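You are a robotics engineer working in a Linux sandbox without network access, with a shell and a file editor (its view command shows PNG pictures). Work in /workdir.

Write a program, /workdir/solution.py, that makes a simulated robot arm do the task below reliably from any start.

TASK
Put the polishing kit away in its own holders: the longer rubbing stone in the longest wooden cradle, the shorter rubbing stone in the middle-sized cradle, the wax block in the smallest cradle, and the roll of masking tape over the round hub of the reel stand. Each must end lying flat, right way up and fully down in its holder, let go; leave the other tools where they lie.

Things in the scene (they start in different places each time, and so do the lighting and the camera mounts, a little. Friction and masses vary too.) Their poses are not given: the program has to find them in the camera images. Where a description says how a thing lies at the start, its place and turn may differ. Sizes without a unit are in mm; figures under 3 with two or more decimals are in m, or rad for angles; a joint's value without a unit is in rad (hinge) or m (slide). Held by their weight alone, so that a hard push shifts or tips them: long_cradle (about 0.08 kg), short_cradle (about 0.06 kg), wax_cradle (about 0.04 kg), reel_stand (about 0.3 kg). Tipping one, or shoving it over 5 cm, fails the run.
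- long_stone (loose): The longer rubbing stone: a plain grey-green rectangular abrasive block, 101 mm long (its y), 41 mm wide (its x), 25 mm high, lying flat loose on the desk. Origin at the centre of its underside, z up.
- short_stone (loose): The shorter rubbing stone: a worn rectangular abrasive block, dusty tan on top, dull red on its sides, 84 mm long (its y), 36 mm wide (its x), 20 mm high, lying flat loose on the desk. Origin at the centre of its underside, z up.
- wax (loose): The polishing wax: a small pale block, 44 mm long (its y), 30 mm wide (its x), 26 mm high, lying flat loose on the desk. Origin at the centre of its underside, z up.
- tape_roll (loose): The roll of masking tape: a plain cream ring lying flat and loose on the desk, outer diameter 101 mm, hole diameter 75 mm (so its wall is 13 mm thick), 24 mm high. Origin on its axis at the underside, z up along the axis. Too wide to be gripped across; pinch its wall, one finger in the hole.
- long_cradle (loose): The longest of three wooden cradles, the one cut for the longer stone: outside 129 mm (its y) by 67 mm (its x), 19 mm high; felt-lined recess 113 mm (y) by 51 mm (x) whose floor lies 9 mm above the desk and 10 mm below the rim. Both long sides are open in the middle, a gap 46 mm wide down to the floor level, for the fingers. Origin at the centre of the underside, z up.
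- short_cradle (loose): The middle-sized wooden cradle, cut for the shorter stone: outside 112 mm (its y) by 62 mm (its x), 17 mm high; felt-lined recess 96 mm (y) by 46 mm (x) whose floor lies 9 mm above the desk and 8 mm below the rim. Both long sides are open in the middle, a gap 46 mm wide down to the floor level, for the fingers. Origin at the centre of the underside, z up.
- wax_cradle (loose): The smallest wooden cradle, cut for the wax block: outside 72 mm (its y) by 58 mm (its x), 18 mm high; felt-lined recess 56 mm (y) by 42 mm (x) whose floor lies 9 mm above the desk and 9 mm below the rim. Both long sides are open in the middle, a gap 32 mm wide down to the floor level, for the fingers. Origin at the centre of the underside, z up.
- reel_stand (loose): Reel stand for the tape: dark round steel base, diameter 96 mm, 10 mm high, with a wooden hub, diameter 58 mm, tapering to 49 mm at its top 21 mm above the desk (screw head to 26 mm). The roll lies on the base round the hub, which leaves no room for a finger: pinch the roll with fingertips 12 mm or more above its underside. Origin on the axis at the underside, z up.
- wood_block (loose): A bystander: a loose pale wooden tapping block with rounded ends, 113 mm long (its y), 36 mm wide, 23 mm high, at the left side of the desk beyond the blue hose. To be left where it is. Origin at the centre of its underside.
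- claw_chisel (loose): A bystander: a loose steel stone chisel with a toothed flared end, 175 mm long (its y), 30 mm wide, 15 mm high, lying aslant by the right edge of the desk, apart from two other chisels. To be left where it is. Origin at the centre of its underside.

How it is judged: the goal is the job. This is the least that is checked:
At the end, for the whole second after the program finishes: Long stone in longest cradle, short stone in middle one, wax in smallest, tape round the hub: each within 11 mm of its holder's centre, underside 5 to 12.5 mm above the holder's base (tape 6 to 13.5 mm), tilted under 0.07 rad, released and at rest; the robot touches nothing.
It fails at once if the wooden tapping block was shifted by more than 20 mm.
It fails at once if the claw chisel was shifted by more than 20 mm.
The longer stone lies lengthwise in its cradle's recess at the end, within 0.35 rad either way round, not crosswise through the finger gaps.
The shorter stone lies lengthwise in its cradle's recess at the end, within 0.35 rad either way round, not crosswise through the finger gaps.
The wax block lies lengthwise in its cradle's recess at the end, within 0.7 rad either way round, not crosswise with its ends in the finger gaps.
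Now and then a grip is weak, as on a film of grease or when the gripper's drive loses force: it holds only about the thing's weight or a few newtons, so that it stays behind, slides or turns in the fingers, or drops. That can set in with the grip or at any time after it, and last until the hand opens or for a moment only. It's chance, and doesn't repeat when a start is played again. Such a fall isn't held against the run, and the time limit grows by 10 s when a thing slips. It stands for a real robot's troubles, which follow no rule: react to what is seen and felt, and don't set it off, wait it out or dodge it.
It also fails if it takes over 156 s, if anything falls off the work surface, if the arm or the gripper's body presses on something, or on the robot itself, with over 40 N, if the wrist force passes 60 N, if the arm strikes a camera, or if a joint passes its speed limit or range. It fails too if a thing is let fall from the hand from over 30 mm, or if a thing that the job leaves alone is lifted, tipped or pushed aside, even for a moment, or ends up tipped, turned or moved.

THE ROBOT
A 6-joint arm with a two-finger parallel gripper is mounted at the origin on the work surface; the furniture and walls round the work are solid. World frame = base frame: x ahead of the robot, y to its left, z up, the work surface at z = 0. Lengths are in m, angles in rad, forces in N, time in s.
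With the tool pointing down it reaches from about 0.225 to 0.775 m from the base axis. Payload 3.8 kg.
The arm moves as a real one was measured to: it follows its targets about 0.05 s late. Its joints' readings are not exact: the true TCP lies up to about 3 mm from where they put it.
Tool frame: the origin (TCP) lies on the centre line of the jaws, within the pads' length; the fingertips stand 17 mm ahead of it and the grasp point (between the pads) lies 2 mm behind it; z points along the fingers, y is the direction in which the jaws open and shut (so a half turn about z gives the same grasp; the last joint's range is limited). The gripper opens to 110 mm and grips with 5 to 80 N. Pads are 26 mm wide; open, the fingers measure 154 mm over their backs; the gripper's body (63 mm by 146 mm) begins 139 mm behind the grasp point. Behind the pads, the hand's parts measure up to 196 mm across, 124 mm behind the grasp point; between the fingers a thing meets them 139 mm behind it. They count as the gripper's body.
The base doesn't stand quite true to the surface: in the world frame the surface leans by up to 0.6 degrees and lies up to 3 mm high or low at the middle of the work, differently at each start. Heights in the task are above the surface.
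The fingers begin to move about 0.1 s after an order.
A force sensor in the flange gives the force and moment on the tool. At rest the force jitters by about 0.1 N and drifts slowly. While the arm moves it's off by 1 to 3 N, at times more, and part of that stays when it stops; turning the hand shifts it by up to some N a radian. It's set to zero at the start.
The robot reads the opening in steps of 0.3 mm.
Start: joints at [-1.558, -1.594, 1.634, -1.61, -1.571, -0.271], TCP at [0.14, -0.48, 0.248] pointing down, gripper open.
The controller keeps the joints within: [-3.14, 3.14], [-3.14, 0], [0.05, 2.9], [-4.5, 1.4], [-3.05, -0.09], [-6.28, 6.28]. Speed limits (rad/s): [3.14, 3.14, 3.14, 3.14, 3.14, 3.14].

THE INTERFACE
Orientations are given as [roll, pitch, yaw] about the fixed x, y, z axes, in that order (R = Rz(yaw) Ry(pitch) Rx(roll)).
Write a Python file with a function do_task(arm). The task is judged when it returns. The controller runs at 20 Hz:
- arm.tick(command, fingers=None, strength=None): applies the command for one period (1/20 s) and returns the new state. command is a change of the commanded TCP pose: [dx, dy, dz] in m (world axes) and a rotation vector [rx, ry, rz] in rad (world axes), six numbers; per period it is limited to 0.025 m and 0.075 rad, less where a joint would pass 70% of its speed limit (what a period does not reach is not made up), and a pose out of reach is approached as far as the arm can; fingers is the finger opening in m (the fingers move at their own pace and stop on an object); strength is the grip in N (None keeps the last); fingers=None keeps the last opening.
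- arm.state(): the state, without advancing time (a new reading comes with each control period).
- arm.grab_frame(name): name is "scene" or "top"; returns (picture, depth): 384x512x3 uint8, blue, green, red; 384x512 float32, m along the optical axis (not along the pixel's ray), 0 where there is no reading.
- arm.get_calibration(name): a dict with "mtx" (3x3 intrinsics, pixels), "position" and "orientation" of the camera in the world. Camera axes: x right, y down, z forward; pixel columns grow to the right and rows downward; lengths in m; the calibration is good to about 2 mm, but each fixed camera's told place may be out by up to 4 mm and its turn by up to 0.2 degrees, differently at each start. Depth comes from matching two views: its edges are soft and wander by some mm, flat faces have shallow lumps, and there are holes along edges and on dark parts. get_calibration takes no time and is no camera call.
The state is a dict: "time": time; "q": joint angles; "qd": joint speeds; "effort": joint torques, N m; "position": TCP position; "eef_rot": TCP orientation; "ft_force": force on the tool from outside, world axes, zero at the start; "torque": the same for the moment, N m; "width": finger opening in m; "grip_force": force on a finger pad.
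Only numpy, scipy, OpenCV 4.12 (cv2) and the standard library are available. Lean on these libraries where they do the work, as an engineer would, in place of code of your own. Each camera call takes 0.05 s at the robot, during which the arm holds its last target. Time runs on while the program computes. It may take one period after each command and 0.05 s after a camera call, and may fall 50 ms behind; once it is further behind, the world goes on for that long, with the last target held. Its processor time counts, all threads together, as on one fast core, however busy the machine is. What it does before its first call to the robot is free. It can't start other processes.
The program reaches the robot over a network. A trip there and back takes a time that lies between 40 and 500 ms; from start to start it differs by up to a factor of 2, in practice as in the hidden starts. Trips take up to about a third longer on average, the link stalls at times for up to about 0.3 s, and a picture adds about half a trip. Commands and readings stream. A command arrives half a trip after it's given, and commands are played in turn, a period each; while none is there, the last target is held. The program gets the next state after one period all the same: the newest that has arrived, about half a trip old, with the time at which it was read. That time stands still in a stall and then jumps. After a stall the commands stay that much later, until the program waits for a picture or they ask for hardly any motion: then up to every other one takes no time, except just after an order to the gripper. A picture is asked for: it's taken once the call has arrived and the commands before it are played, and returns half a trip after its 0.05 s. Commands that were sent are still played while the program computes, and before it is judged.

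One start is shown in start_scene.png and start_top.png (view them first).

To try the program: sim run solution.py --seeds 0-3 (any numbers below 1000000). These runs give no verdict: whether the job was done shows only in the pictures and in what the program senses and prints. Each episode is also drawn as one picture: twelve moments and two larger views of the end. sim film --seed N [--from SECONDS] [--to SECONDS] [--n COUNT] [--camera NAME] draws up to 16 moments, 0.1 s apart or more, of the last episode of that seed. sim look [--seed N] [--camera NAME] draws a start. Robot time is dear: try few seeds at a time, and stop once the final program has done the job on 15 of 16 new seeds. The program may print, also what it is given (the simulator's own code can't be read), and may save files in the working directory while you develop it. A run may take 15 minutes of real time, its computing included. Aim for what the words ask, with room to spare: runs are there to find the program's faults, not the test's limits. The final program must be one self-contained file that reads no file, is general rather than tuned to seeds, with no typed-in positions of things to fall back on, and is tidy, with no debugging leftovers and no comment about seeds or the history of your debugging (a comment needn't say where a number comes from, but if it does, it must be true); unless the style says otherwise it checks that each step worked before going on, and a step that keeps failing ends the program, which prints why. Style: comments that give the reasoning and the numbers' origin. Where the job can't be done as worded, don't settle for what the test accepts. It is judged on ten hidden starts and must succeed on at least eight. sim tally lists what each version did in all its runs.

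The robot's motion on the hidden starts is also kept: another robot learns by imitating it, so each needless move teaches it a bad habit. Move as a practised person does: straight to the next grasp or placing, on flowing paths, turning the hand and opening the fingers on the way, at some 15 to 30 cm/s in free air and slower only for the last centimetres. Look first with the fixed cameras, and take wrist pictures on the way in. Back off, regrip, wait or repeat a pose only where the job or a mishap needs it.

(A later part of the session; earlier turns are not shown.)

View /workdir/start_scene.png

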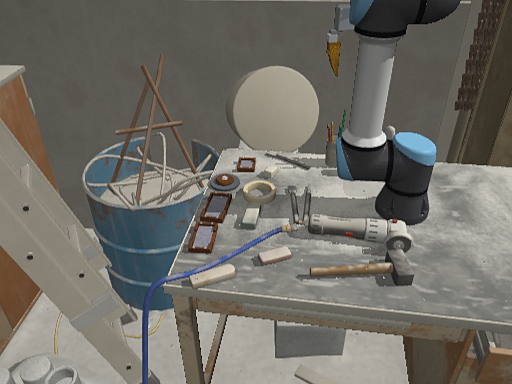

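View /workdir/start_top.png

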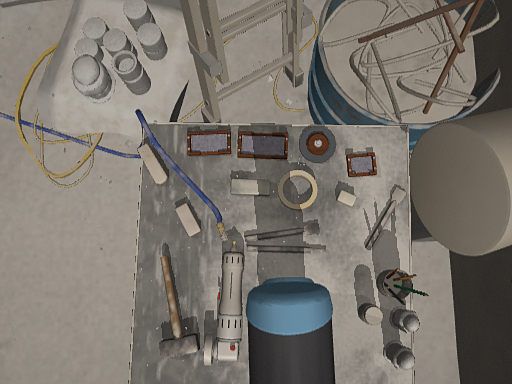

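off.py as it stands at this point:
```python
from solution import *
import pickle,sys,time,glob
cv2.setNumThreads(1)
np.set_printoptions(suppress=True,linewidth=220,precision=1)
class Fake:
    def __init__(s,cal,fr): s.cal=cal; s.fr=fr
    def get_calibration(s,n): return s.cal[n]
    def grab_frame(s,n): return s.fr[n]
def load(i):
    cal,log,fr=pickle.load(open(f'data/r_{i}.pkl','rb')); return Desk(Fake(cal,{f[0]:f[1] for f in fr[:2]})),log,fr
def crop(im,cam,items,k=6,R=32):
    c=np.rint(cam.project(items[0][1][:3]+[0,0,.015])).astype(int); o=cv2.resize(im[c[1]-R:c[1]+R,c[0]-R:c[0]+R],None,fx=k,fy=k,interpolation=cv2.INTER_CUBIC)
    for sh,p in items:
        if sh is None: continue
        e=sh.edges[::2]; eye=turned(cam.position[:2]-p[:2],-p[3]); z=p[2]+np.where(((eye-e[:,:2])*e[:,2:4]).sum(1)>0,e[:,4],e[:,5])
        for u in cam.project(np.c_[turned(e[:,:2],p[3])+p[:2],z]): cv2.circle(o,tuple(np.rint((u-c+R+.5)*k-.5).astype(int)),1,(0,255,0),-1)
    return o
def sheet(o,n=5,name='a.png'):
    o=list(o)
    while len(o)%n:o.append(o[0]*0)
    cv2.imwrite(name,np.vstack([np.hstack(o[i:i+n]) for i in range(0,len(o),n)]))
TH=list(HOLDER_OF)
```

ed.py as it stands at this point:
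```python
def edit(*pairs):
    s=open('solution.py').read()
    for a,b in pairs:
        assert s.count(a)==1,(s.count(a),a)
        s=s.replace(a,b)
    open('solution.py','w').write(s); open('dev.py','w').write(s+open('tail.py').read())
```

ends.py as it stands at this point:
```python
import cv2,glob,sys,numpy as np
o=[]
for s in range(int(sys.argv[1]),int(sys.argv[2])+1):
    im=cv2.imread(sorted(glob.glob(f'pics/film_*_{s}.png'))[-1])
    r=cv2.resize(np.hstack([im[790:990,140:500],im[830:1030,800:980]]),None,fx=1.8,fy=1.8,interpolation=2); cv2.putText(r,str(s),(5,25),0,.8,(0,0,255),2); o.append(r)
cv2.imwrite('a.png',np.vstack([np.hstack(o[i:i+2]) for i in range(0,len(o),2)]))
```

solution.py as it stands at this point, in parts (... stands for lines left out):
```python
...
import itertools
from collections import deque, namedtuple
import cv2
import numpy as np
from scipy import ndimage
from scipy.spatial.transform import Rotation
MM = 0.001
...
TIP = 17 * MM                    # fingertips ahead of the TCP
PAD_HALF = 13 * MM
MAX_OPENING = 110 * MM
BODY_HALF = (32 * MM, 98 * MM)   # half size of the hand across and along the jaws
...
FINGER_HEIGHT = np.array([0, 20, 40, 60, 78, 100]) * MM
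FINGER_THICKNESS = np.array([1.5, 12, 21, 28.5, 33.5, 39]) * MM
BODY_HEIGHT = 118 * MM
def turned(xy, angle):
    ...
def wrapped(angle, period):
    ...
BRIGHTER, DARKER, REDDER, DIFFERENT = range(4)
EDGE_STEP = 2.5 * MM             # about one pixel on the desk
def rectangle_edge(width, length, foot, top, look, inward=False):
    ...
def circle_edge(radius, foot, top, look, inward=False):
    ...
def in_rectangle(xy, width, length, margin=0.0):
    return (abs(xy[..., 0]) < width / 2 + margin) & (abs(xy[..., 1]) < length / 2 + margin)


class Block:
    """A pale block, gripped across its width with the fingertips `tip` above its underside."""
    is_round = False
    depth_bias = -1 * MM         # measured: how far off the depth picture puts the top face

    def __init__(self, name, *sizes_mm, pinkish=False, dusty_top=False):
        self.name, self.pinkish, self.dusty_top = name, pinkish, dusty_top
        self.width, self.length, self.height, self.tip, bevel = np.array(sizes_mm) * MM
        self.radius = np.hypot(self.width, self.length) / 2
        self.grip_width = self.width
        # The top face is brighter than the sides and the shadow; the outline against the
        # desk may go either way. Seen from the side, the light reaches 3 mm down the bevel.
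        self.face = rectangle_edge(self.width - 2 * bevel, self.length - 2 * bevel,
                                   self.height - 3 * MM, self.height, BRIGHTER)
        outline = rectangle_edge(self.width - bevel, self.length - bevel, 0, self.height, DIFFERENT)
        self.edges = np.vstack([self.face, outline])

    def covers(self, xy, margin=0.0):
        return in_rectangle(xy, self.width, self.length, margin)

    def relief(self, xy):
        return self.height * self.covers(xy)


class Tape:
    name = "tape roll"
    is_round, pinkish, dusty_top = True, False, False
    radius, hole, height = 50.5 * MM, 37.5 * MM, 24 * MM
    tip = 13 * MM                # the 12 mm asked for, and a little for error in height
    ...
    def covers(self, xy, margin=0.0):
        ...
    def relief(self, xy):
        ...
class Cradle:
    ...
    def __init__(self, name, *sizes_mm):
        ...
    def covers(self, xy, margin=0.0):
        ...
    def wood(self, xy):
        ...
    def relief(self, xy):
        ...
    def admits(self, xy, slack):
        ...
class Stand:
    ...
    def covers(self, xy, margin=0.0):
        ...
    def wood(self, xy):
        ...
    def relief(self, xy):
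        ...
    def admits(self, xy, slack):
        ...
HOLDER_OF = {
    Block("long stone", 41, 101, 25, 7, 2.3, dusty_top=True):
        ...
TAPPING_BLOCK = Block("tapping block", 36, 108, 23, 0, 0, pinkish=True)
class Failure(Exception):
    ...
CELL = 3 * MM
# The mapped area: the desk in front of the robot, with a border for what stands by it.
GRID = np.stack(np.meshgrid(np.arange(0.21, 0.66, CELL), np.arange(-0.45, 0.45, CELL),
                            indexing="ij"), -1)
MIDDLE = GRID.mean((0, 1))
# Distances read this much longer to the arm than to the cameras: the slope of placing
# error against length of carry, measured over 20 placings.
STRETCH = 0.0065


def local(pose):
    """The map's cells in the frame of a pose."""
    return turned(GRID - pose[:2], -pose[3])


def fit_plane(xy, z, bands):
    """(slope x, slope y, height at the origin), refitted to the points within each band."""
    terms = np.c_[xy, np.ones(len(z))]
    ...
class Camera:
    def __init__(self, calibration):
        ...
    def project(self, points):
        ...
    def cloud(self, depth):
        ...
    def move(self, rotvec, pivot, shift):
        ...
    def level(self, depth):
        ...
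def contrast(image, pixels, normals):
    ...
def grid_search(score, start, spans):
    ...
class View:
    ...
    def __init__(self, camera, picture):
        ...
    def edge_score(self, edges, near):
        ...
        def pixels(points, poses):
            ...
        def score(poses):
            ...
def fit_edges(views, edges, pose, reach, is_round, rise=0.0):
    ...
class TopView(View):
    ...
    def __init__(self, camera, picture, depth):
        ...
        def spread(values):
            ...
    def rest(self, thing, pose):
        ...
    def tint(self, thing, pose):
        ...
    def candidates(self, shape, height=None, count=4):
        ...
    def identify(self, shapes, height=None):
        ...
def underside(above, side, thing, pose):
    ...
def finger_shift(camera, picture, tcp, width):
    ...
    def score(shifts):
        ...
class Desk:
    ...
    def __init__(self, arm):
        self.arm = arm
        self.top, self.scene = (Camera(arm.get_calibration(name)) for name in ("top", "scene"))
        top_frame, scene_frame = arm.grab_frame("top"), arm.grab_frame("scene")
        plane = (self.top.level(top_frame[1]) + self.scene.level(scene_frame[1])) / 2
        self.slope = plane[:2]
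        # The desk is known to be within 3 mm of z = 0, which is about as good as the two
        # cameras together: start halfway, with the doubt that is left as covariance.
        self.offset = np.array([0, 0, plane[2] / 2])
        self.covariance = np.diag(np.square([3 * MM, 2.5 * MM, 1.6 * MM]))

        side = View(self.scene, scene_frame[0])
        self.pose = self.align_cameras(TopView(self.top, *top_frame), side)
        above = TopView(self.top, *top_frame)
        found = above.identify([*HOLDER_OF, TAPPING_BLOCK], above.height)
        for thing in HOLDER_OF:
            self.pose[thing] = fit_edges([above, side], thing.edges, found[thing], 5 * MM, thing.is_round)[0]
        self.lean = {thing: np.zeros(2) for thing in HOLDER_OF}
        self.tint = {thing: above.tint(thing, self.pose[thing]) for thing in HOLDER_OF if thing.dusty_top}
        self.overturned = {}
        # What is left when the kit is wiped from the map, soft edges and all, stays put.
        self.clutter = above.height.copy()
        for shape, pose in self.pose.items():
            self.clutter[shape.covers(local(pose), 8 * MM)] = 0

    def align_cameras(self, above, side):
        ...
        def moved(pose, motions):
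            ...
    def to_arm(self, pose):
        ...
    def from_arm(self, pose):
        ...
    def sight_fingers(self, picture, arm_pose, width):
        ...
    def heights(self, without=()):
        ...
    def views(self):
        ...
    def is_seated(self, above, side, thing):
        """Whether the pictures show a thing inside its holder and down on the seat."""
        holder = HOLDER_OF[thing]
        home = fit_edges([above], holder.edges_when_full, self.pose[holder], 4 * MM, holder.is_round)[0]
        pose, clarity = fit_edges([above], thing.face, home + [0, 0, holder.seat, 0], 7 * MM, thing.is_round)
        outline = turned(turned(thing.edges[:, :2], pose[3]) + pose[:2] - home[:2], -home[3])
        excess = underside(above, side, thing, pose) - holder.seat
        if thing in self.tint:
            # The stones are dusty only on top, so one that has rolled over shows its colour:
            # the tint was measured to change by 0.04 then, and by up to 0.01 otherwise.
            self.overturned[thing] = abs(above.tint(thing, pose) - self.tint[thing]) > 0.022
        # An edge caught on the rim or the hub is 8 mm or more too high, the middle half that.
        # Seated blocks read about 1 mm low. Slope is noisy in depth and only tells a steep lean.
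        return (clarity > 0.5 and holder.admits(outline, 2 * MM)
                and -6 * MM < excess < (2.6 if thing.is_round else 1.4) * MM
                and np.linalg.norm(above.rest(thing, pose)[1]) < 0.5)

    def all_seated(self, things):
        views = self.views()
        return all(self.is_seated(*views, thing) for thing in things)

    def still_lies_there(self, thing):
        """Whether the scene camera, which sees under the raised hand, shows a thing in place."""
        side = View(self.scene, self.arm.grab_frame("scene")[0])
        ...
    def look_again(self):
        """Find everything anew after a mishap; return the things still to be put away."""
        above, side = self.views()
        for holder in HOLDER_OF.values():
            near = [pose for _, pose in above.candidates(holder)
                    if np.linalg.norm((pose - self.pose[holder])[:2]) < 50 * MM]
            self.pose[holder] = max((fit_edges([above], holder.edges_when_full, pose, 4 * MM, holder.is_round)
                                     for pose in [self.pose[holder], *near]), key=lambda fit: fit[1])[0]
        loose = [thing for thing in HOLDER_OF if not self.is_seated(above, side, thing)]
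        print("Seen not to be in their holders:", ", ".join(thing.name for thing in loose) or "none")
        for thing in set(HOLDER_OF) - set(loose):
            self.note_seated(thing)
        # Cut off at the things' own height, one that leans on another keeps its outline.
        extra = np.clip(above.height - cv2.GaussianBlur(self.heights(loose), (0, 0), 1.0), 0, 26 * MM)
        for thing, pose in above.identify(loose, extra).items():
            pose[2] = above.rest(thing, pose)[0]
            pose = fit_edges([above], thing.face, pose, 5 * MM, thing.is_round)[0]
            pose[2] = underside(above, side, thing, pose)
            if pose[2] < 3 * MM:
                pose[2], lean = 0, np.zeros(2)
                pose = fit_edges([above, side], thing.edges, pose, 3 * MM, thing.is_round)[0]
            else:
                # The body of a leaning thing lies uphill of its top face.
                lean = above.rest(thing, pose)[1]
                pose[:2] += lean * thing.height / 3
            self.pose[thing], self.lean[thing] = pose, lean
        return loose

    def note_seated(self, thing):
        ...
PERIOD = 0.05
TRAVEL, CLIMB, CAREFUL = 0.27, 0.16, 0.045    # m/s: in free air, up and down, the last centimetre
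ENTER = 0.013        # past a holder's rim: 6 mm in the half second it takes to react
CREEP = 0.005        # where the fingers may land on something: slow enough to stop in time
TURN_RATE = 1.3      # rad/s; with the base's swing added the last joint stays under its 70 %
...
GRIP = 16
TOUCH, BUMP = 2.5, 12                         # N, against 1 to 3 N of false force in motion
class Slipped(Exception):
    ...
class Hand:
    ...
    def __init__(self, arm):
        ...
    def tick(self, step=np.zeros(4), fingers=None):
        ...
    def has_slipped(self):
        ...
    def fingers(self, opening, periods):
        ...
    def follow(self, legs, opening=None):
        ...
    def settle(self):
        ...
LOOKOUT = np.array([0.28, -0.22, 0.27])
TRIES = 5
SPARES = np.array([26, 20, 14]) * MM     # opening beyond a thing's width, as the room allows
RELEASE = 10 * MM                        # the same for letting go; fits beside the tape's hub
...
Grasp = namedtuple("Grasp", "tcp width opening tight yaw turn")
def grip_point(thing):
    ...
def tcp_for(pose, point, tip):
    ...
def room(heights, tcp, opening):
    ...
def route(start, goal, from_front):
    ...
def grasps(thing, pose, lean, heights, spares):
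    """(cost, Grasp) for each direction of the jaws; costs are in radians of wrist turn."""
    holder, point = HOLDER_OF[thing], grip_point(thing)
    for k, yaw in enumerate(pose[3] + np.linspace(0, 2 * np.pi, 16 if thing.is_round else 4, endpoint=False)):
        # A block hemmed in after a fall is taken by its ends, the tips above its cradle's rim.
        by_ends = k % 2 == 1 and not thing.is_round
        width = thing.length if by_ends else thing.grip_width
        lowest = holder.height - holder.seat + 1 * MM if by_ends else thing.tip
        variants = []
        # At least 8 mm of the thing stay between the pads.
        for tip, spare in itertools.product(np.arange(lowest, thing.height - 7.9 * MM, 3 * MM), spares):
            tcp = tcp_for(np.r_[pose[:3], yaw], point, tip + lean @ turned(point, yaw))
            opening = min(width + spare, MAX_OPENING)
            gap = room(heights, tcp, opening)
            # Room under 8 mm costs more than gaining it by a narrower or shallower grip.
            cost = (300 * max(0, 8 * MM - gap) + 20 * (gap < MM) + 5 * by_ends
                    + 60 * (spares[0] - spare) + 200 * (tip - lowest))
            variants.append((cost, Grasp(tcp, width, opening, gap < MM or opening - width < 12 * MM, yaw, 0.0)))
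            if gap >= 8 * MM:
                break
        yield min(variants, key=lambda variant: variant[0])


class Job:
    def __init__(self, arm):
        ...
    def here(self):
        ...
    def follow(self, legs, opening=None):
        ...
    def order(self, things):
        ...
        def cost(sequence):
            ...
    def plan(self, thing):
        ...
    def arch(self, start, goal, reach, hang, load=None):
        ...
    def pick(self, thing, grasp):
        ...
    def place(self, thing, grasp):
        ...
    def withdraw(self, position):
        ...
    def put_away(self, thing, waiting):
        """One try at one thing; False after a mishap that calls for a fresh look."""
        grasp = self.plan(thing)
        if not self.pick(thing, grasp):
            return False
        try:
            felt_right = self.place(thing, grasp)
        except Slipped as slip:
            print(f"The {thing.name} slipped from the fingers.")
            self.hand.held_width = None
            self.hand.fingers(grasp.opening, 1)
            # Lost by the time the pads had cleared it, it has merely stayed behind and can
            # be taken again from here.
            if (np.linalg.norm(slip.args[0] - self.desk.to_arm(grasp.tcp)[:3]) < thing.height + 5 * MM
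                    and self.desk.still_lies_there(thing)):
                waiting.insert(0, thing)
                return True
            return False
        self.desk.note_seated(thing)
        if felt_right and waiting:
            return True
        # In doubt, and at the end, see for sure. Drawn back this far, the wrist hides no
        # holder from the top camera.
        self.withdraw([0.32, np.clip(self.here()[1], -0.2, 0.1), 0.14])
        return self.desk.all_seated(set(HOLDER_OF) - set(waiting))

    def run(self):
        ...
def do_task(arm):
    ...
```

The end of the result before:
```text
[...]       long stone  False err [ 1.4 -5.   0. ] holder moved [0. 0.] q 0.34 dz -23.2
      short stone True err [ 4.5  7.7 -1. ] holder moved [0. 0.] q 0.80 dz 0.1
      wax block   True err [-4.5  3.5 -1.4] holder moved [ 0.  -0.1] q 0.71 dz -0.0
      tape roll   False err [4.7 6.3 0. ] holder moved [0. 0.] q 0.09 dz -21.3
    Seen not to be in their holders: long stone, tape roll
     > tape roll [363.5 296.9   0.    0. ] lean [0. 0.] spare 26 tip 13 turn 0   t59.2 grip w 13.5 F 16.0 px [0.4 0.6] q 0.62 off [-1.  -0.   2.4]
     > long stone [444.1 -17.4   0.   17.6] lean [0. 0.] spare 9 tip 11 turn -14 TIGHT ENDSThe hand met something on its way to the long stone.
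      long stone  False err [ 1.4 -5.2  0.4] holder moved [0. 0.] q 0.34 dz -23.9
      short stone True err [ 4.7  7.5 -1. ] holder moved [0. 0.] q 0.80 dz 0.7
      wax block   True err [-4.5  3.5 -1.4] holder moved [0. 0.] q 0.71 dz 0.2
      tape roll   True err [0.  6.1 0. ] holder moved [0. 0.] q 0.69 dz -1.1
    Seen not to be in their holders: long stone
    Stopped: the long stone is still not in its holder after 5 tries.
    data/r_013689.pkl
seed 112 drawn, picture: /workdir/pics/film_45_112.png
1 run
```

```bash
cd /workdir; cat > t14.py <<'E'
from off import *
import solution
R=[]
touch={'281967':2.5,'940225':1.4,'529027':.3,'366561':-.2,'327561':3.4}
for i in '327561 385195 473662 922444 948922 170510 281967 940225 529027 366561 702192 013689'.split():
    D,log,fr=load(i); cal=pickle.load(open(f'data/r_{i}.pkl','rb'))[0]; cs=[Camera(cal[f[0]]) for f in fr[:2]]; pl=[c.level(f[1][1])[2] for c,f in zip(cs,fr)]
    half=(D.top.position-cs[0].position)[1]
    T=TH[3];h=HOLDER_OF[T]
    # first release of the tape over its stand, and the next top picture
    k=next(k for k,(d,f,s) in enumerate(log) if f and .02<f<.03 and np.linalg.norm(s['position'][:2]-D.pose[h][:2])<.055 and s['position'][2]<.055)
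    s=log[k+3][2]; A=TopView(D.top,*next(f for f in fr if f[0]=='top' and f[3]>k)[1]); p=fit_edges([A],T.face,D.pose[h]+[0,0,.01,0],7*MM,True)[0]
    v=turned([.0435,0],s['eef_rot'][2]+np.pi/2); v*=np.sign(v@(s['position'][:2]-p[:2])); tcp=p[:2]+v
    true=s['position'][:2]-tcp-STRETCH*(tcp-MIDDLE); est=[]
    for y0,z0,sy in((0,np.mean(pl)/2,2.5),(-half,np.mean(pl)/2,2.5),(-half,np.mean(pl)/2-.001,2),(-.0028,np.mean(pl)/2-.001,2)):
        D.offset=np.array([0,y0,z0]); D.covariance=np.diag(np.square([3*MM,sy*MM,1.6*MM])); n=0
        for f in fr[2:]:
            if f[0]=='scene' and log[f[3]-7][1]==0 and n<3:
                st=log[f[3]][2]; D.sight_fingers(f[1][0],np.r_[st['position'],st['eef_rot'][2]],st['width']); n+=1
        est.append(D.offset[1:]*1e3)
    est=np.array(est); print(i,'half %.1f'%(half*1e3),'planes',np.array(pl)*1e3,'true y %.1f'%(true[1]*1e3),'y err',est[:,0]-true[1]*1e3,'z err',est[:,1]-touch.get(i,np.nan)); R.append(np.r_[est[:,0]-true[1]*1e3,est[:,1]-touch.get(i,np.nan),half*1e3,np.mean(pl)*1e3])
print(np.nanmean(R,0),np.sqrt(np.nanmean(np.square(R),0)))
E
python3 t14.py
```

```text
327561 half 2.9 planes [9.  3.6] true y -5.2 y err [3.3 1.8 1.5 1.5] z err [ 1.1  0.2 -0.2 -0.1]
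385195 half 1.3 planes [-1.8 -1.4] true y -7.5 y err [4.6 3.9 3.8 2.8] z err [nan nan nan nan]
473662 half 4.7 planes [ 3.6 -3.8] true y -8.5 y err [5.7 3.6 3.1 4.1] z err [nan nan nan nan]
922444 half 2.0 planes [-3.3 -0.3] true y -0.9 y err [ 1.1  0.2 -0.6 -0.9] z err [nan nan nan nan]
948922 half 0.3 planes [1.2 6.8] true y -0.7 y err [-2.5 -2.6 -2.7 -3.9] z err [nan nan nan nan]
170510 half 3.5 planes [0.4 4.9] true y -3.1 y err [2.9 0.9 0.2 0.6] z err [nan nan nan nan]
281967 half 2.6 planes [3.2 5.7] true y -5.5 y err [3.9 2.7 2.3 2.1] z err [ 0.7 -0.3 -0.8 -0.8]
940225 half 3.5 planes [0.  2.5] true y -6.2 y err [3.3 1.6 1.3 1.8] z err [1.8 0.7 0.4 0.6]
529027 half 2.0 planes [0.4 3.2] true y -4.2 y err [2.8 1.7 1.4 0.9] z err [2.1 1.4 1.  0.7]
366561 half 2.4 planes [-0.4 -1.5] true y -7.1 y err [4.1 3.  2.8 2.6] z err [ 0.8  0.  -0.3 -0.5]
702192 half 1.0 planes [-3.6  3.9] true y 0.4 y err [-0.5 -0.8 -1.4 -2.3] z err [nan nan nan nan]
013689 half 1.5 planes [6.4 6.2] true y -9.8 y err [9.7 9.2 8.5 7.9] z err [nan nan nan nan]
[ 3.2  2.1  1.7  1.4  1.3  0.4  0.  -0.   2.3  1.9] [4.3 3.5 3.2 3.2 1.4 0.7 0.6 0.6 2.6 3.3]
```

```bash
cd /workdir; cat > t15.py <<'E'
from off import *
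from scipy.optimize import least_squares
truth=dict(zip('327561 385195 473662 922444 948922 170510 281967 940225 529027 366561 702192 013689'.split(),[-5.2,-7.5,-8.5,-.9,-.7,-3.1,-5.5,-6.2,-4.2,-7.1,.4,-9.8]))
def cap(V,p,H,reach=12): return max((fit_edges([V],circle_edge(r*MM,H,H,DIFFERENT),p,reach*MM,True)+(r,) for r in np.arange(35,43,.5)),key=lambda x:x[1])
obs=[];o=[]
for n,i in enumerate(truth):
    D,log,fr=load(i); seen=[]
    tops=[f for f in fr[2:] if f[0]=='top']
    if n==0: tops+=[f for f in pickle.load(open('data/probe.pkl','rb'))[2][2:] if f[0]=='top']
    for f in tops:
        q=f[2]['position']
        if any(np.linalg.norm(q-x)<.02 for x in seen): continue
        seen.append(q); p=D.from_arm(np.r_[q,0]); V=View(D.top,f[1][0])
        best=max((cap(V,p,H,6)+(H,) for H in(.37,.39,.41,.43,.45)),key=lambda x:x[1]); px=D.top.project(best[0][:3]+[0,0,best[3]])
        rad=best[2]/(D.top.position[2]-p[2]-best[3]); obs.append((n,D.top,p,px,rad,best[1]))
        o.append(crop(f[1][0],D.top,[(type('S',(),{'edges':circle_edge(best[2]*MM,0,0,0)}),best[0]+[0,0,best[3],0])],4,34))
sheet(o[:21],7)
def ground(c,px,z):
    r=c.rotation@np.linalg.inv(c.matrix)@np.r_[px,1]; return (c.position+r*(z-c.position[2])/r[2])[:2]
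def res(x): return np.concatenate([(p[:2]-ground(c,px,p[2]+x[0]))*1e3-x[1+2*n:3+2*n] for n,c,p,px,_,_ in obs])
x=least_squares(res,np.r_[.41,np.zeros(24)],loss='soft_l1').x; print('H %.4f'%x[0],'res',res(x).std())
for (n,c,p,px,rad,q),r in zip(obs,res(x).reshape(-1,2)): print(n,p[:3]*1e3,r+x[1+2*n:3+2*n],'truth y',list(truth.values())[n],'r %.1f q %.2f'%(rad*(c.position[2]-p[2]-x[0]),q))
E
python3 t15.py
```

View /workdir/a.png

```text
H 0.3687 res 0.9367035460077512
0 [ 283.8 -220.2  271.4] [ 1.9 -7.1] truth y -5.2 r 35.1 q 0.71
0 [323.3  47.1 141.9] [ 4.6 -7. ] truth y -5.2 r 37.6 q 0.88
0 [420.1 -49.7  77.2] [ 5.3 -7.8] truth y -5.2 r 38.1 q 0.87
0 [370.4  49.7  24.7] [ 5.3 -6.3] truth y -5.2 r 37.9 q 0.89
1 [ 321.3 -201.1  142.3] [ 6.2 -5. ] truth y -7.5 r 35.6 q 0.78
2 [ 319.7 -200.6  142. ] [-1.2 -7.9] truth y -8.5 r 35.1 q 0.66
3 [ 319.3 -197.7  139.9] [-6.6 -2.3] truth y -0.9 r 38.5 q 0.88
4 [323.5 -98.2 142.2] [ 7.2 -3.9] truth y -0.7 r 38.1 q 0.89
5 [ 279.8 -218.8  270.3] [-1.2 -7.8] truth y -3.1 r 35.1 q 0.75
5 [ 320.1 -109.2  139.9] [-1.2 -8. ] truth y -3.1 r 35.6 q 0.85
6 [ 279.9 -222.9  270.3] [1.3 0.6] truth y -5.5 r 35.6 q 0.77
6 [319.7  45.2 139.1] [ 1.6 -2.5] truth y -5.5 r 35.6 q 0.82
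7 [ 280.5 -222.8  272. ] [-0.8 -6.9] truth y -6.2 r 35.6 q 0.79
7 [320.8  37.  141.9] [ 2.8 -8.2] truth y -6.2 r 37.6 q 0.82
8 [ 279.7 -221.7  271.1] [ 0.6 -3.2] truth y -4.2 r 38.6 q 0.82
8 [ 319.4 -201.4  140.8] [ 1.2 -3.4] truth y -4.2 r 38.6 q 0.88
9 [ 278.5 -221.3  270.9] [ 4.5 -5.1] truth y -7.1 r 38.6 q 0.81
9 [319.2 -75.8 140.9] [ 4.9 -4.6] truth y -7.1 r 38.1 q 0.88
9 [ 319.4 -203.4  140.5] [ 4.3 -5.2] truth y -7.1 r 38.6 q 0.86
10 [ 319.5 -200.   140. ] [3.4 0.4] truth y 0.4 r 38.5 q 0.87
10 [ 279.5 -220.   270. ] [3.1 1.3] truth y 0.4 r 38.7 q 0.80
10 [319.6 100.2 140.1] [2.5 0.5] truth y 0.4 r 35.9 q 0.82
11 [ 280. -220.  270.] [-6.6 -7.6] truth y -9.8 r 38.6 q 0.82
11 [318.  -85.7 139.7] [-3.7 -7.2] truth y -9.8 r 38.1 q 0.87
11 [318.3 101.2 139.4] [-2.1 -3.7] truth y -9.8 r 37.9 q 0.86
```

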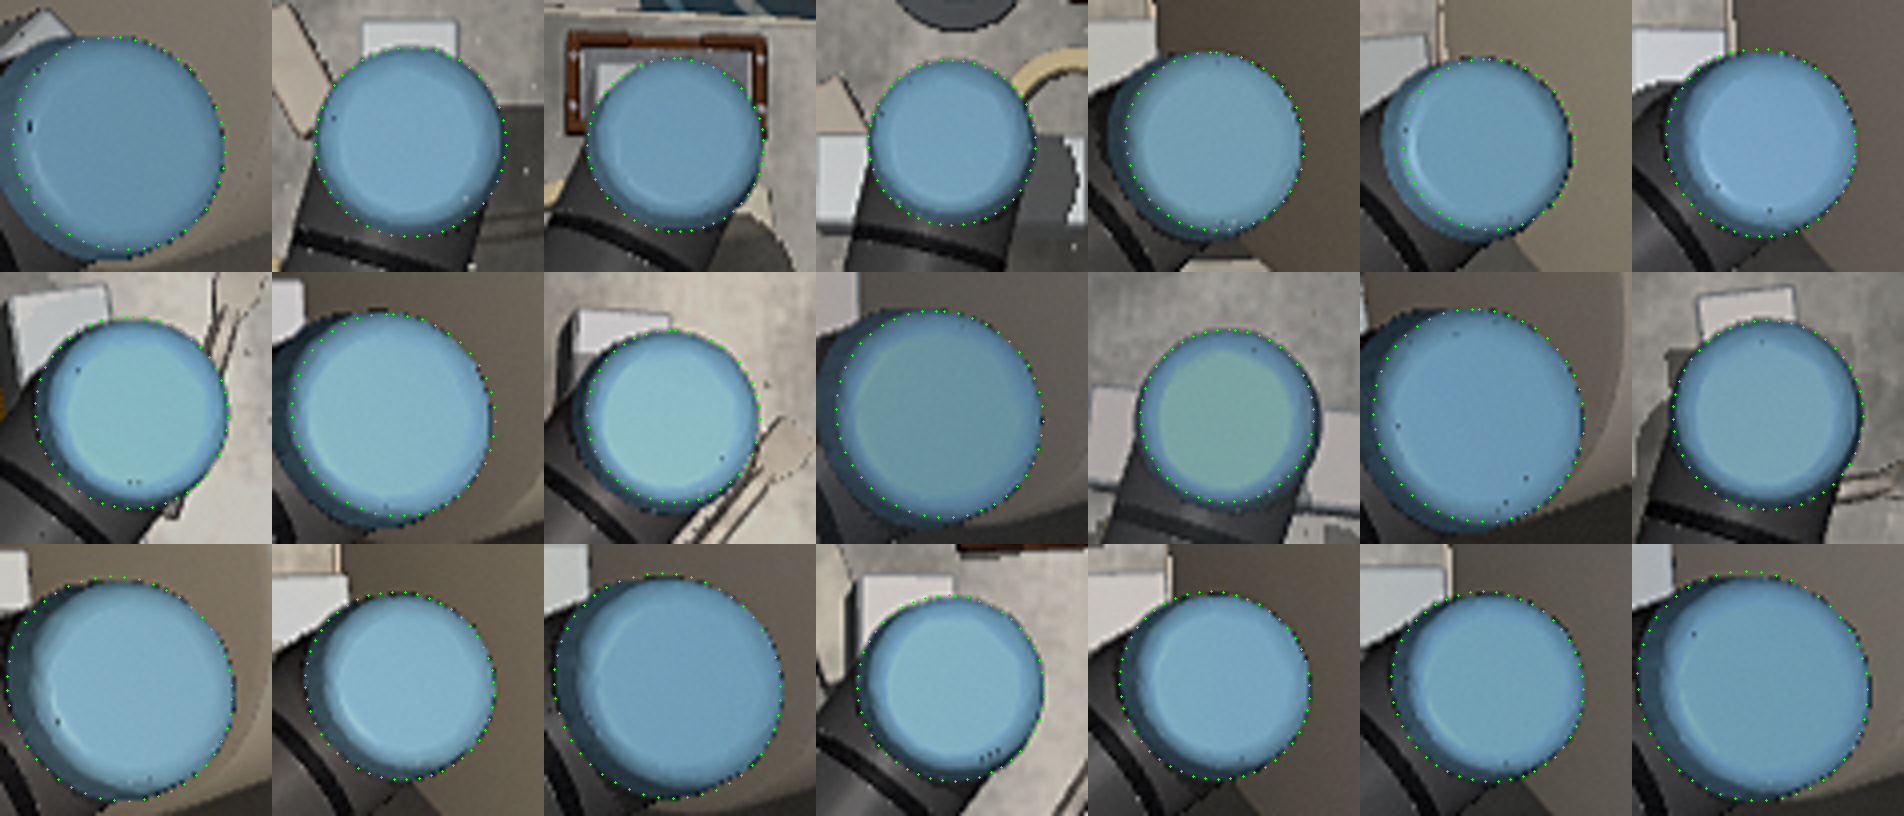

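```bash
cd /workdir; python3 - <<'E'
from ed import edit
s=open('solution.py').read()
def between(a,b): i=s.index(a); return s[i:s.index(b,i)]
edit(("STRETCH = 0.0065\n","""STRETCH = 0.0065
# The cameras also see the desk a little too near and too high. The mean offset in y is
# from where the tape came to lie in 12 layouts, that in z from touching the desk in 5.
USUAL_OFFSET = np.array([0, -4.8, -0.5]) * MM
"""),
("self.offset = np.array([0, 0, plane[2] / 2])","self.offset = USUAL_OFFSET + [0, 0, plane[2] / 2]"),
("tip = 13 * MM                #","tip = 13.5 * MM              #"),
("holder.seat + 1 * MM if by_ends","holder.seat + 2 * MM if by_ends"),
("        self.overturned = {}\n","        self.overturned = {}\n        self.felt_seated = set()\n"),
(between("        # An edge caught on the rim","\n    def all_seated"),
'''        inside = clarity > 0.5 and holder.admits(outline, 2 * MM) and -6 * MM < excess < 4 * MM
        if not inside or thing in self.felt_seated:
            return inside
        # Unless its landing was felt, it may have an edge caught on the rim or the hub, 8 mm
        # or more too high, and its middle half that. Seated blocks read about 1 mm low;
        # slope is noisy in depth and tells only a steep lean.
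        return excess < (2.6 if thing.is_round else 1.4) * MM and np.linalg.norm(above.rest(thing, pose)[1]) < 0.5
'''),
("        for thing in set(HOLDER_OF) - set(loose):","        self.felt_seated -= set(loose)\n        for thing in set(HOLDER_OF) - set(loose):"),
("        if felt_right and waiting:\n            return True\n","        if felt_right:\n            self.desk.felt_seated.add(thing)\n            if waiting:\n                return True\n"))
E
sed -i 's/(-.0028,np.mean(pl)\/2-.001,2))/(-.0048,np.mean(pl)\/2-.0005,2.5))/' t14.py; python3 t14.py | tail -1
cat dev.py - > dev3.py <<'E'
_g=grasps
def grasps(t,*a): return [(c,g) for c,g in _g(t,*a) if t.name!='short stone' or g.width==t.length]
E
sim run dev3.py --seeds 112 | grep -v "False err.*dz -[12][0-9]"
```

```text
[ 3.2  2.1  1.7  0.7  1.3  0.4  0.  -0.5  2.3  1.9] [4.3 3.5 3.2 3.  1.4 0.7 0.6 0.8 2.6 3.3]
seed 112: ran (34.12 s, 1.54 s of it while the program computed)
  peaks (forces smoothed over 0.04 s; joint_speed as a share of its limit): {'wrist_N': 15.73, 'joint_speed': 0.53}
  printed:
     > long stone [447.8 -29.2   0.   16.1] lean [0. 0.] spare 26 tip 7 turn -13   t6.2 grip w 38.9 F 16.0 px [-0.2 -0.9] q 0.81 off [-0.7 -3.   1.4]
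     > wax block [ 422.7 -152.9    0.    40.3] lean [0. 0.] spare 26 tip 12 turn -39   t12.1 grip w 28.8 F 15.9 px [-0.4 -0.5] q 0.81 off [-1.6 -2.4  1. ]
     > short stone [431.9 143.7   0.  135.2] lean [0. 0.] spare 26 tip 10 turn 47  ENDS t18.7 grip w 81.8 F 16.0 px [ 0.2 -0.5] q 0.85 off [-1.3 -1.6  0.7]
     > tape roll [363.4 297.    0.    0. ] lean [0. 0.] spare 26 tip 13 turn 0   t24.7 grip w 14.9 F 16.0 px [0.6 0.1] q 0.43 off [-0.4 -2.   0.5]
      wax block   True err [-0.2  0.2 -0.3] holder moved [-0.6  0.8] q 0.84 dz -0.6
      tape roll   True err [0.2 5.7 0. ] holder moved [-0.6  2.4] q 0.69 dz -1.3
      long stone  True err [ 0.4 -0.5 -0.2] holder moved [-1.   0.4] q 0.78 dz -0.6
      short stone True err [ 3.   6.  -0.2] holder moved [-0.1  0.1] q 0.83 dz -1.8
    All four things are seen to lie in their holders.
    data/r_013689.pkl
seed 112 drawn, picture: /workdir/pics/film_46_112.png
1 run
```

```bash
cd /workdir; sim run solution.py --seeds 200-207 | grep -v "drawn\|printed"; python3 ends.py 200 207
```

View /workdir/a.png

```text
seed 200: ran (41.11 s, 1.89 s of it while the program computed)
  peaks (forces smoothed over 0.04 s; joint_speed as a share of its limit): {'wrist_N': 10.1, 'joint_speed': 0.47}
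    The short stone slipped from the fingers.
    Seen not to be in their holders: short stone, tape roll
    All four things are seen to lie in their holders.
seed 201: ran (34.78 s, 1.45 s of it while the program computed)
  peaks (forces smoothed over 0.04 s; joint_speed as a share of its limit): {'wrist_N': 8.2, 'joint_speed': 0.51}
    All four things are seen to lie in their holders.
seed 202: ran (42.53 s, 2.41 s of it while the program computed)
  peaks (forces smoothed over 0.04 s; joint_speed as a share of its limit): {'wrist_N': 16.7, 'joint_speed': 0.5}
    The wax block slipped from the fingers.
    Seen not to be in their holders: long stone, wax block
    All four things are seen to lie in their holders.
seed 203: ran (33.77 s, 1.37 s of it while the program computed)
  peaks (forces smoothed over 0.04 s; joint_speed as a share of its limit): {'wrist_N': 8.31, 'joint_speed': 0.52}
    All four things are seen to lie in their holders.
seed 204: ran (35.45 s, 1.38 s of it while the program computed)
  peaks (forces smoothed over 0.04 s; joint_speed as a share of its limit): {'wrist_N': 18.86, 'joint_speed': 0.51}
    All four things are seen to lie in their holders.
seed 205: ran (80.58 s, 4.47 s of it while the program computed)
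  peaks (forces smoothed over 0.04 s; joint_speed as a share of its limit): {'wrist_N': 13.45, 'joint_speed': 0.35}
    Seen not to be in their holders: tape roll
    The tape roll slipped from the fingers.
    Seen not to be in their holders: tape roll
    Seen not to be in their holders: tape roll
    Seen not to be in their holders: tape roll
    All four things are seen to lie in their holders.
seed 206: ran (32.04 s, 1.42 s of it while the program computed)
  peaks (forces smoothed over 0.04 s; joint_speed as a share of its limit): {'wrist_N': 7.66, 'joint_speed': 0.49}
    All four things are seen to lie in their holders.
seed 207: ran (51.74 s, 3.32 s of it while the program computed)
  peaks (forces smoothed over 0.04 s; joint_speed as a share of its limit): {'wrist_N': 14.48, 'joint_speed': 0.53}
    The short stone slipped from the fingers.
    Seen not to be in their holders: long stone, short stone, tape roll
    The short stone slipped from the fingers.
    Seen not to be in their holders: long stone, short stone, tape roll
    All four things are seen to lie in their holders.
8 run
```

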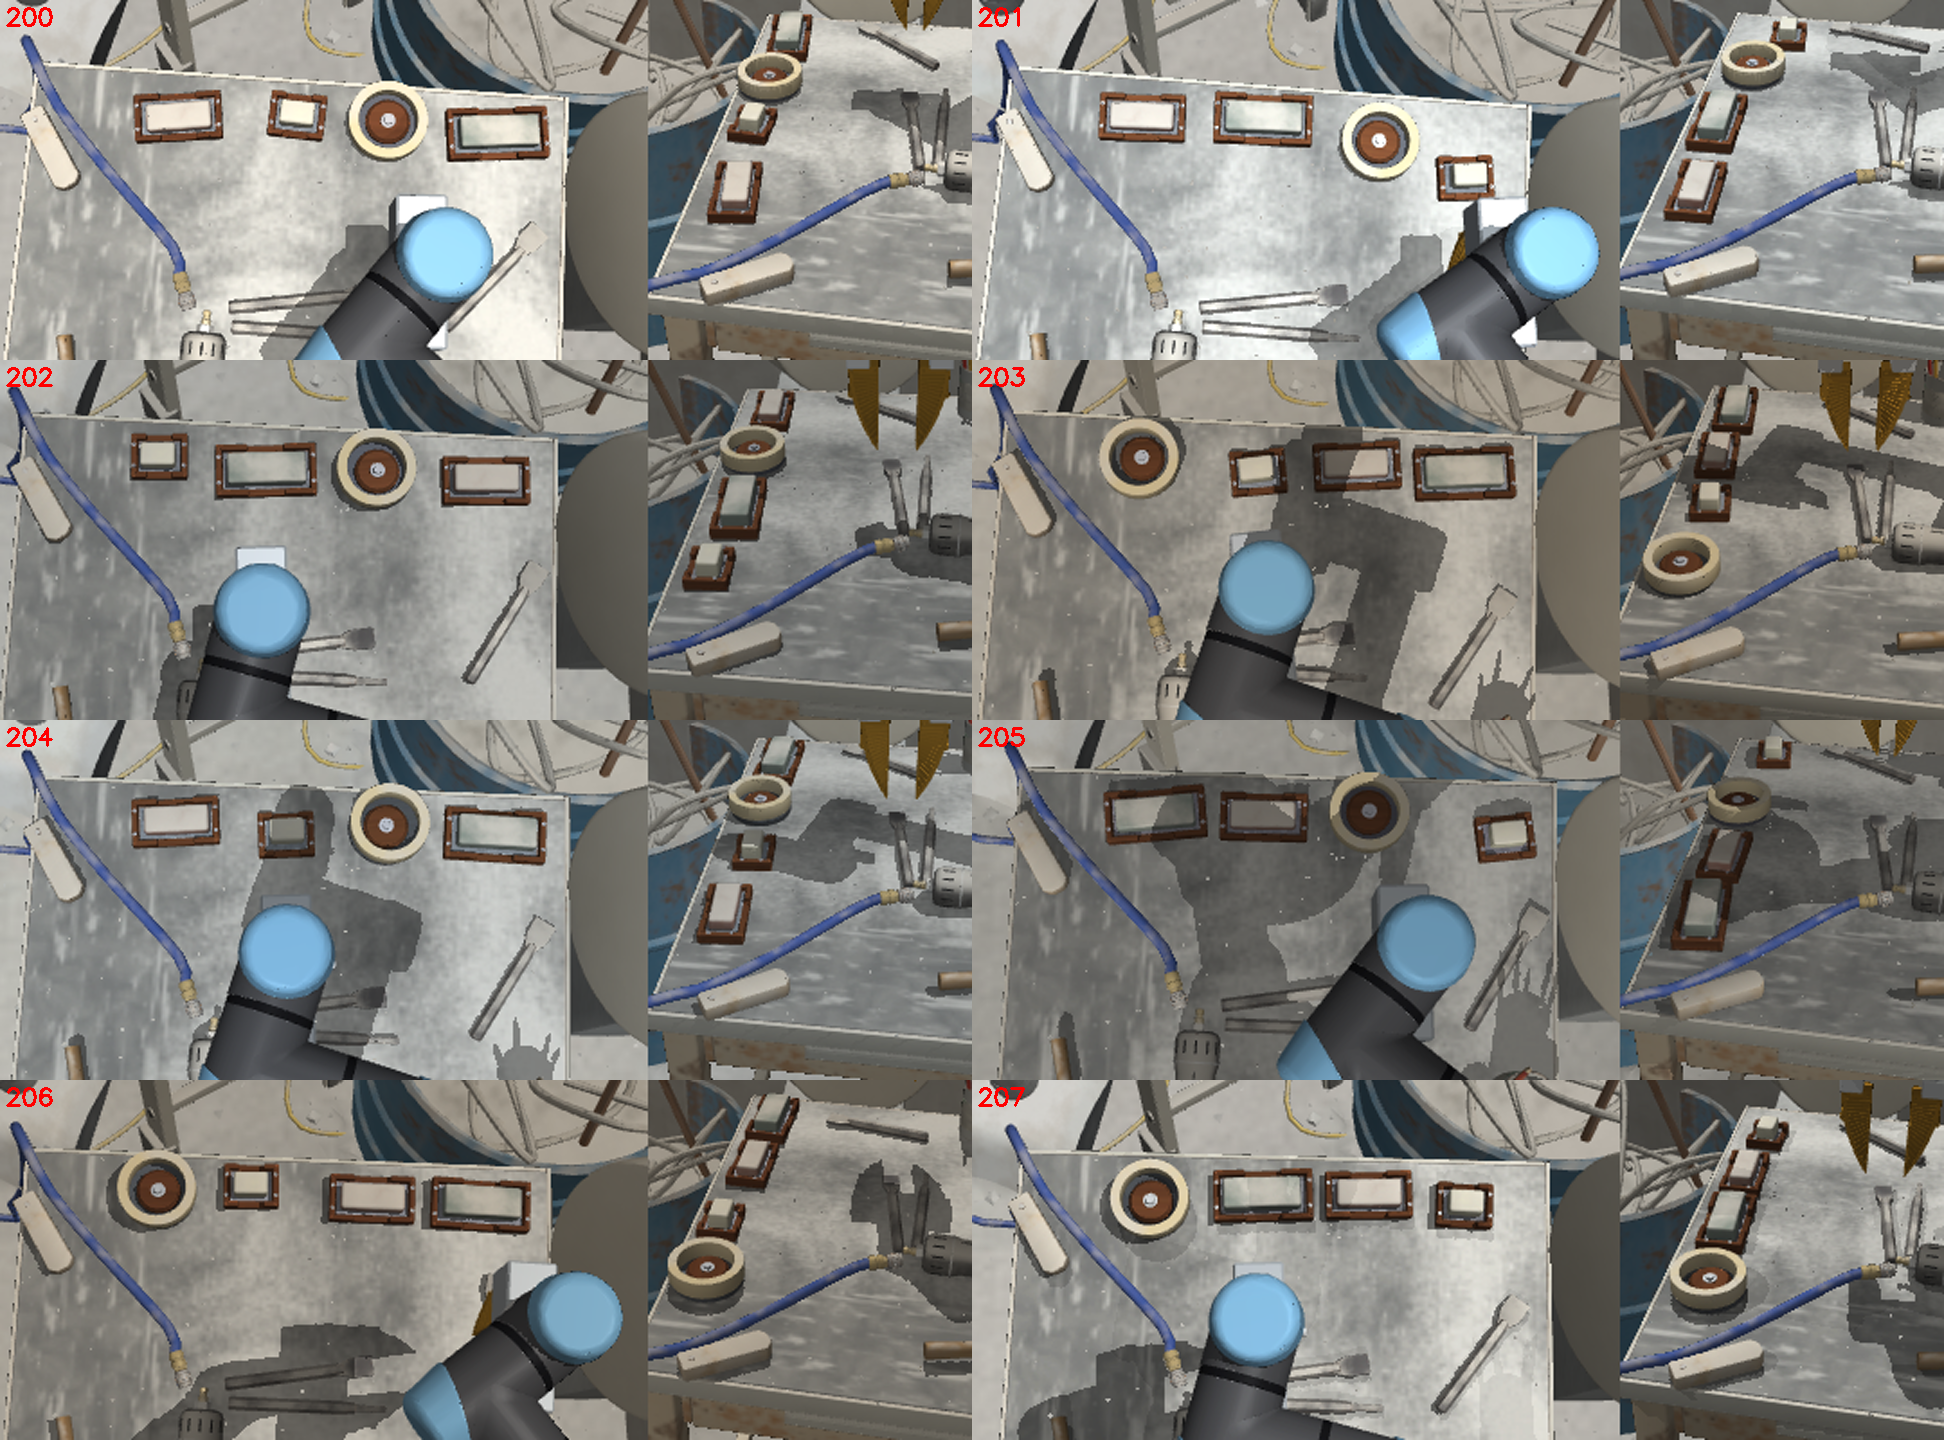

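```bash
cd /workdir; python3 - <<'E'
from ed import edit
edit(("        inside = clarity > 0.5 and","        # Little contrast is asked for, as the arm may shade the thing; an empty holder\n        # gives itself away by reading some 20 mm too low.\n        inside = clarity > 0.25 and"))
E
sim run dev.py --seeds 205 | grep -v "False err.*dz -[12][0-9]"
```

```text
seed 205: ran (44.3 s, 2.81 s of it while the program computed)
  peaks (forces smoothed over 0.04 s; joint_speed as a share of its limit): {'wrist_N': 27.34, 'joint_speed': 0.35}
  printed:
     > wax block [447.1 -24.9   0.   65.9] lean [0. 0.] spare 26 tip 12 turn -61   t6.3 grip w 28.5 F 16.0 px [ 0.1 -0.6] q 0.84 off [ 0.2 -3.6  1.4]
     > tape roll [412.8  85.7   0.    0. ] lean [0. 0.] spare 26 tip 13 turn 0   t14.2 grip w 15.2 F 3.8 px [ 0.1 -0.2] q 0.91 off [ 0.3 -3.3  1.2]
    The tape roll slipped from the fingers.
      still False [2.3 3.8 0.  0. ] 0.11
      wax block   True err [ 3.  -1.3  3.5] holder moved [0. 0.] q 0.54 dz -4.6
    Seen not to be in their holders: long stone, short stone, tape roll
     > tape roll [414.5  87.5   0.    0. ] lean [0. 0.] spare 26 tip 13 turn 0   t23.2 grip w 13.0 F 15.9 px [0.  0.1] q 0.90 off [ 0.4 -3.4  1.3]
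     > long stone [ 414.7 -150.6    0.    27.1] lean [0. 0.] spare 26 tip 7 turn -23   t29.5 grip w 39.2 F 16.0 px [0. 0.] q 0.84 off [ 0.4 -3.4  1.3]
     > short stone [363.9 265.7   0.  160.5] lean [0. 0.] spare 26 tip 6 turn 17   t36.3 grip w 34.4 F 16.0 px [0.5 0.2] q 0.84 off [ 1.2 -3.8  1.2]
    The short stone was not felt to land on its seat (+17.5 mm).
      wax block   True err [ 1.4 -1.4 -0.2] holder moved [0. 0.] q 0.74 dz -1.3
      tape roll   True err [1.3 1.6 0. ] holder moved [0. 0.] q 0.44 dz -2.1
      long stone  True err [-2.7 -0.7  0.9] holder moved [0.7 0.2] q 0.64 dz -0.7
      short stone True err [-1.1  1.1  1.6] holder moved [ 1.3 -0.1] q 0.62 dz -2.1
    All four things are seen to lie in their holders.
    data/r_246064.pkl
seed 205 drawn, picture: /workdir/pics/film_55_205.png
1 run
```

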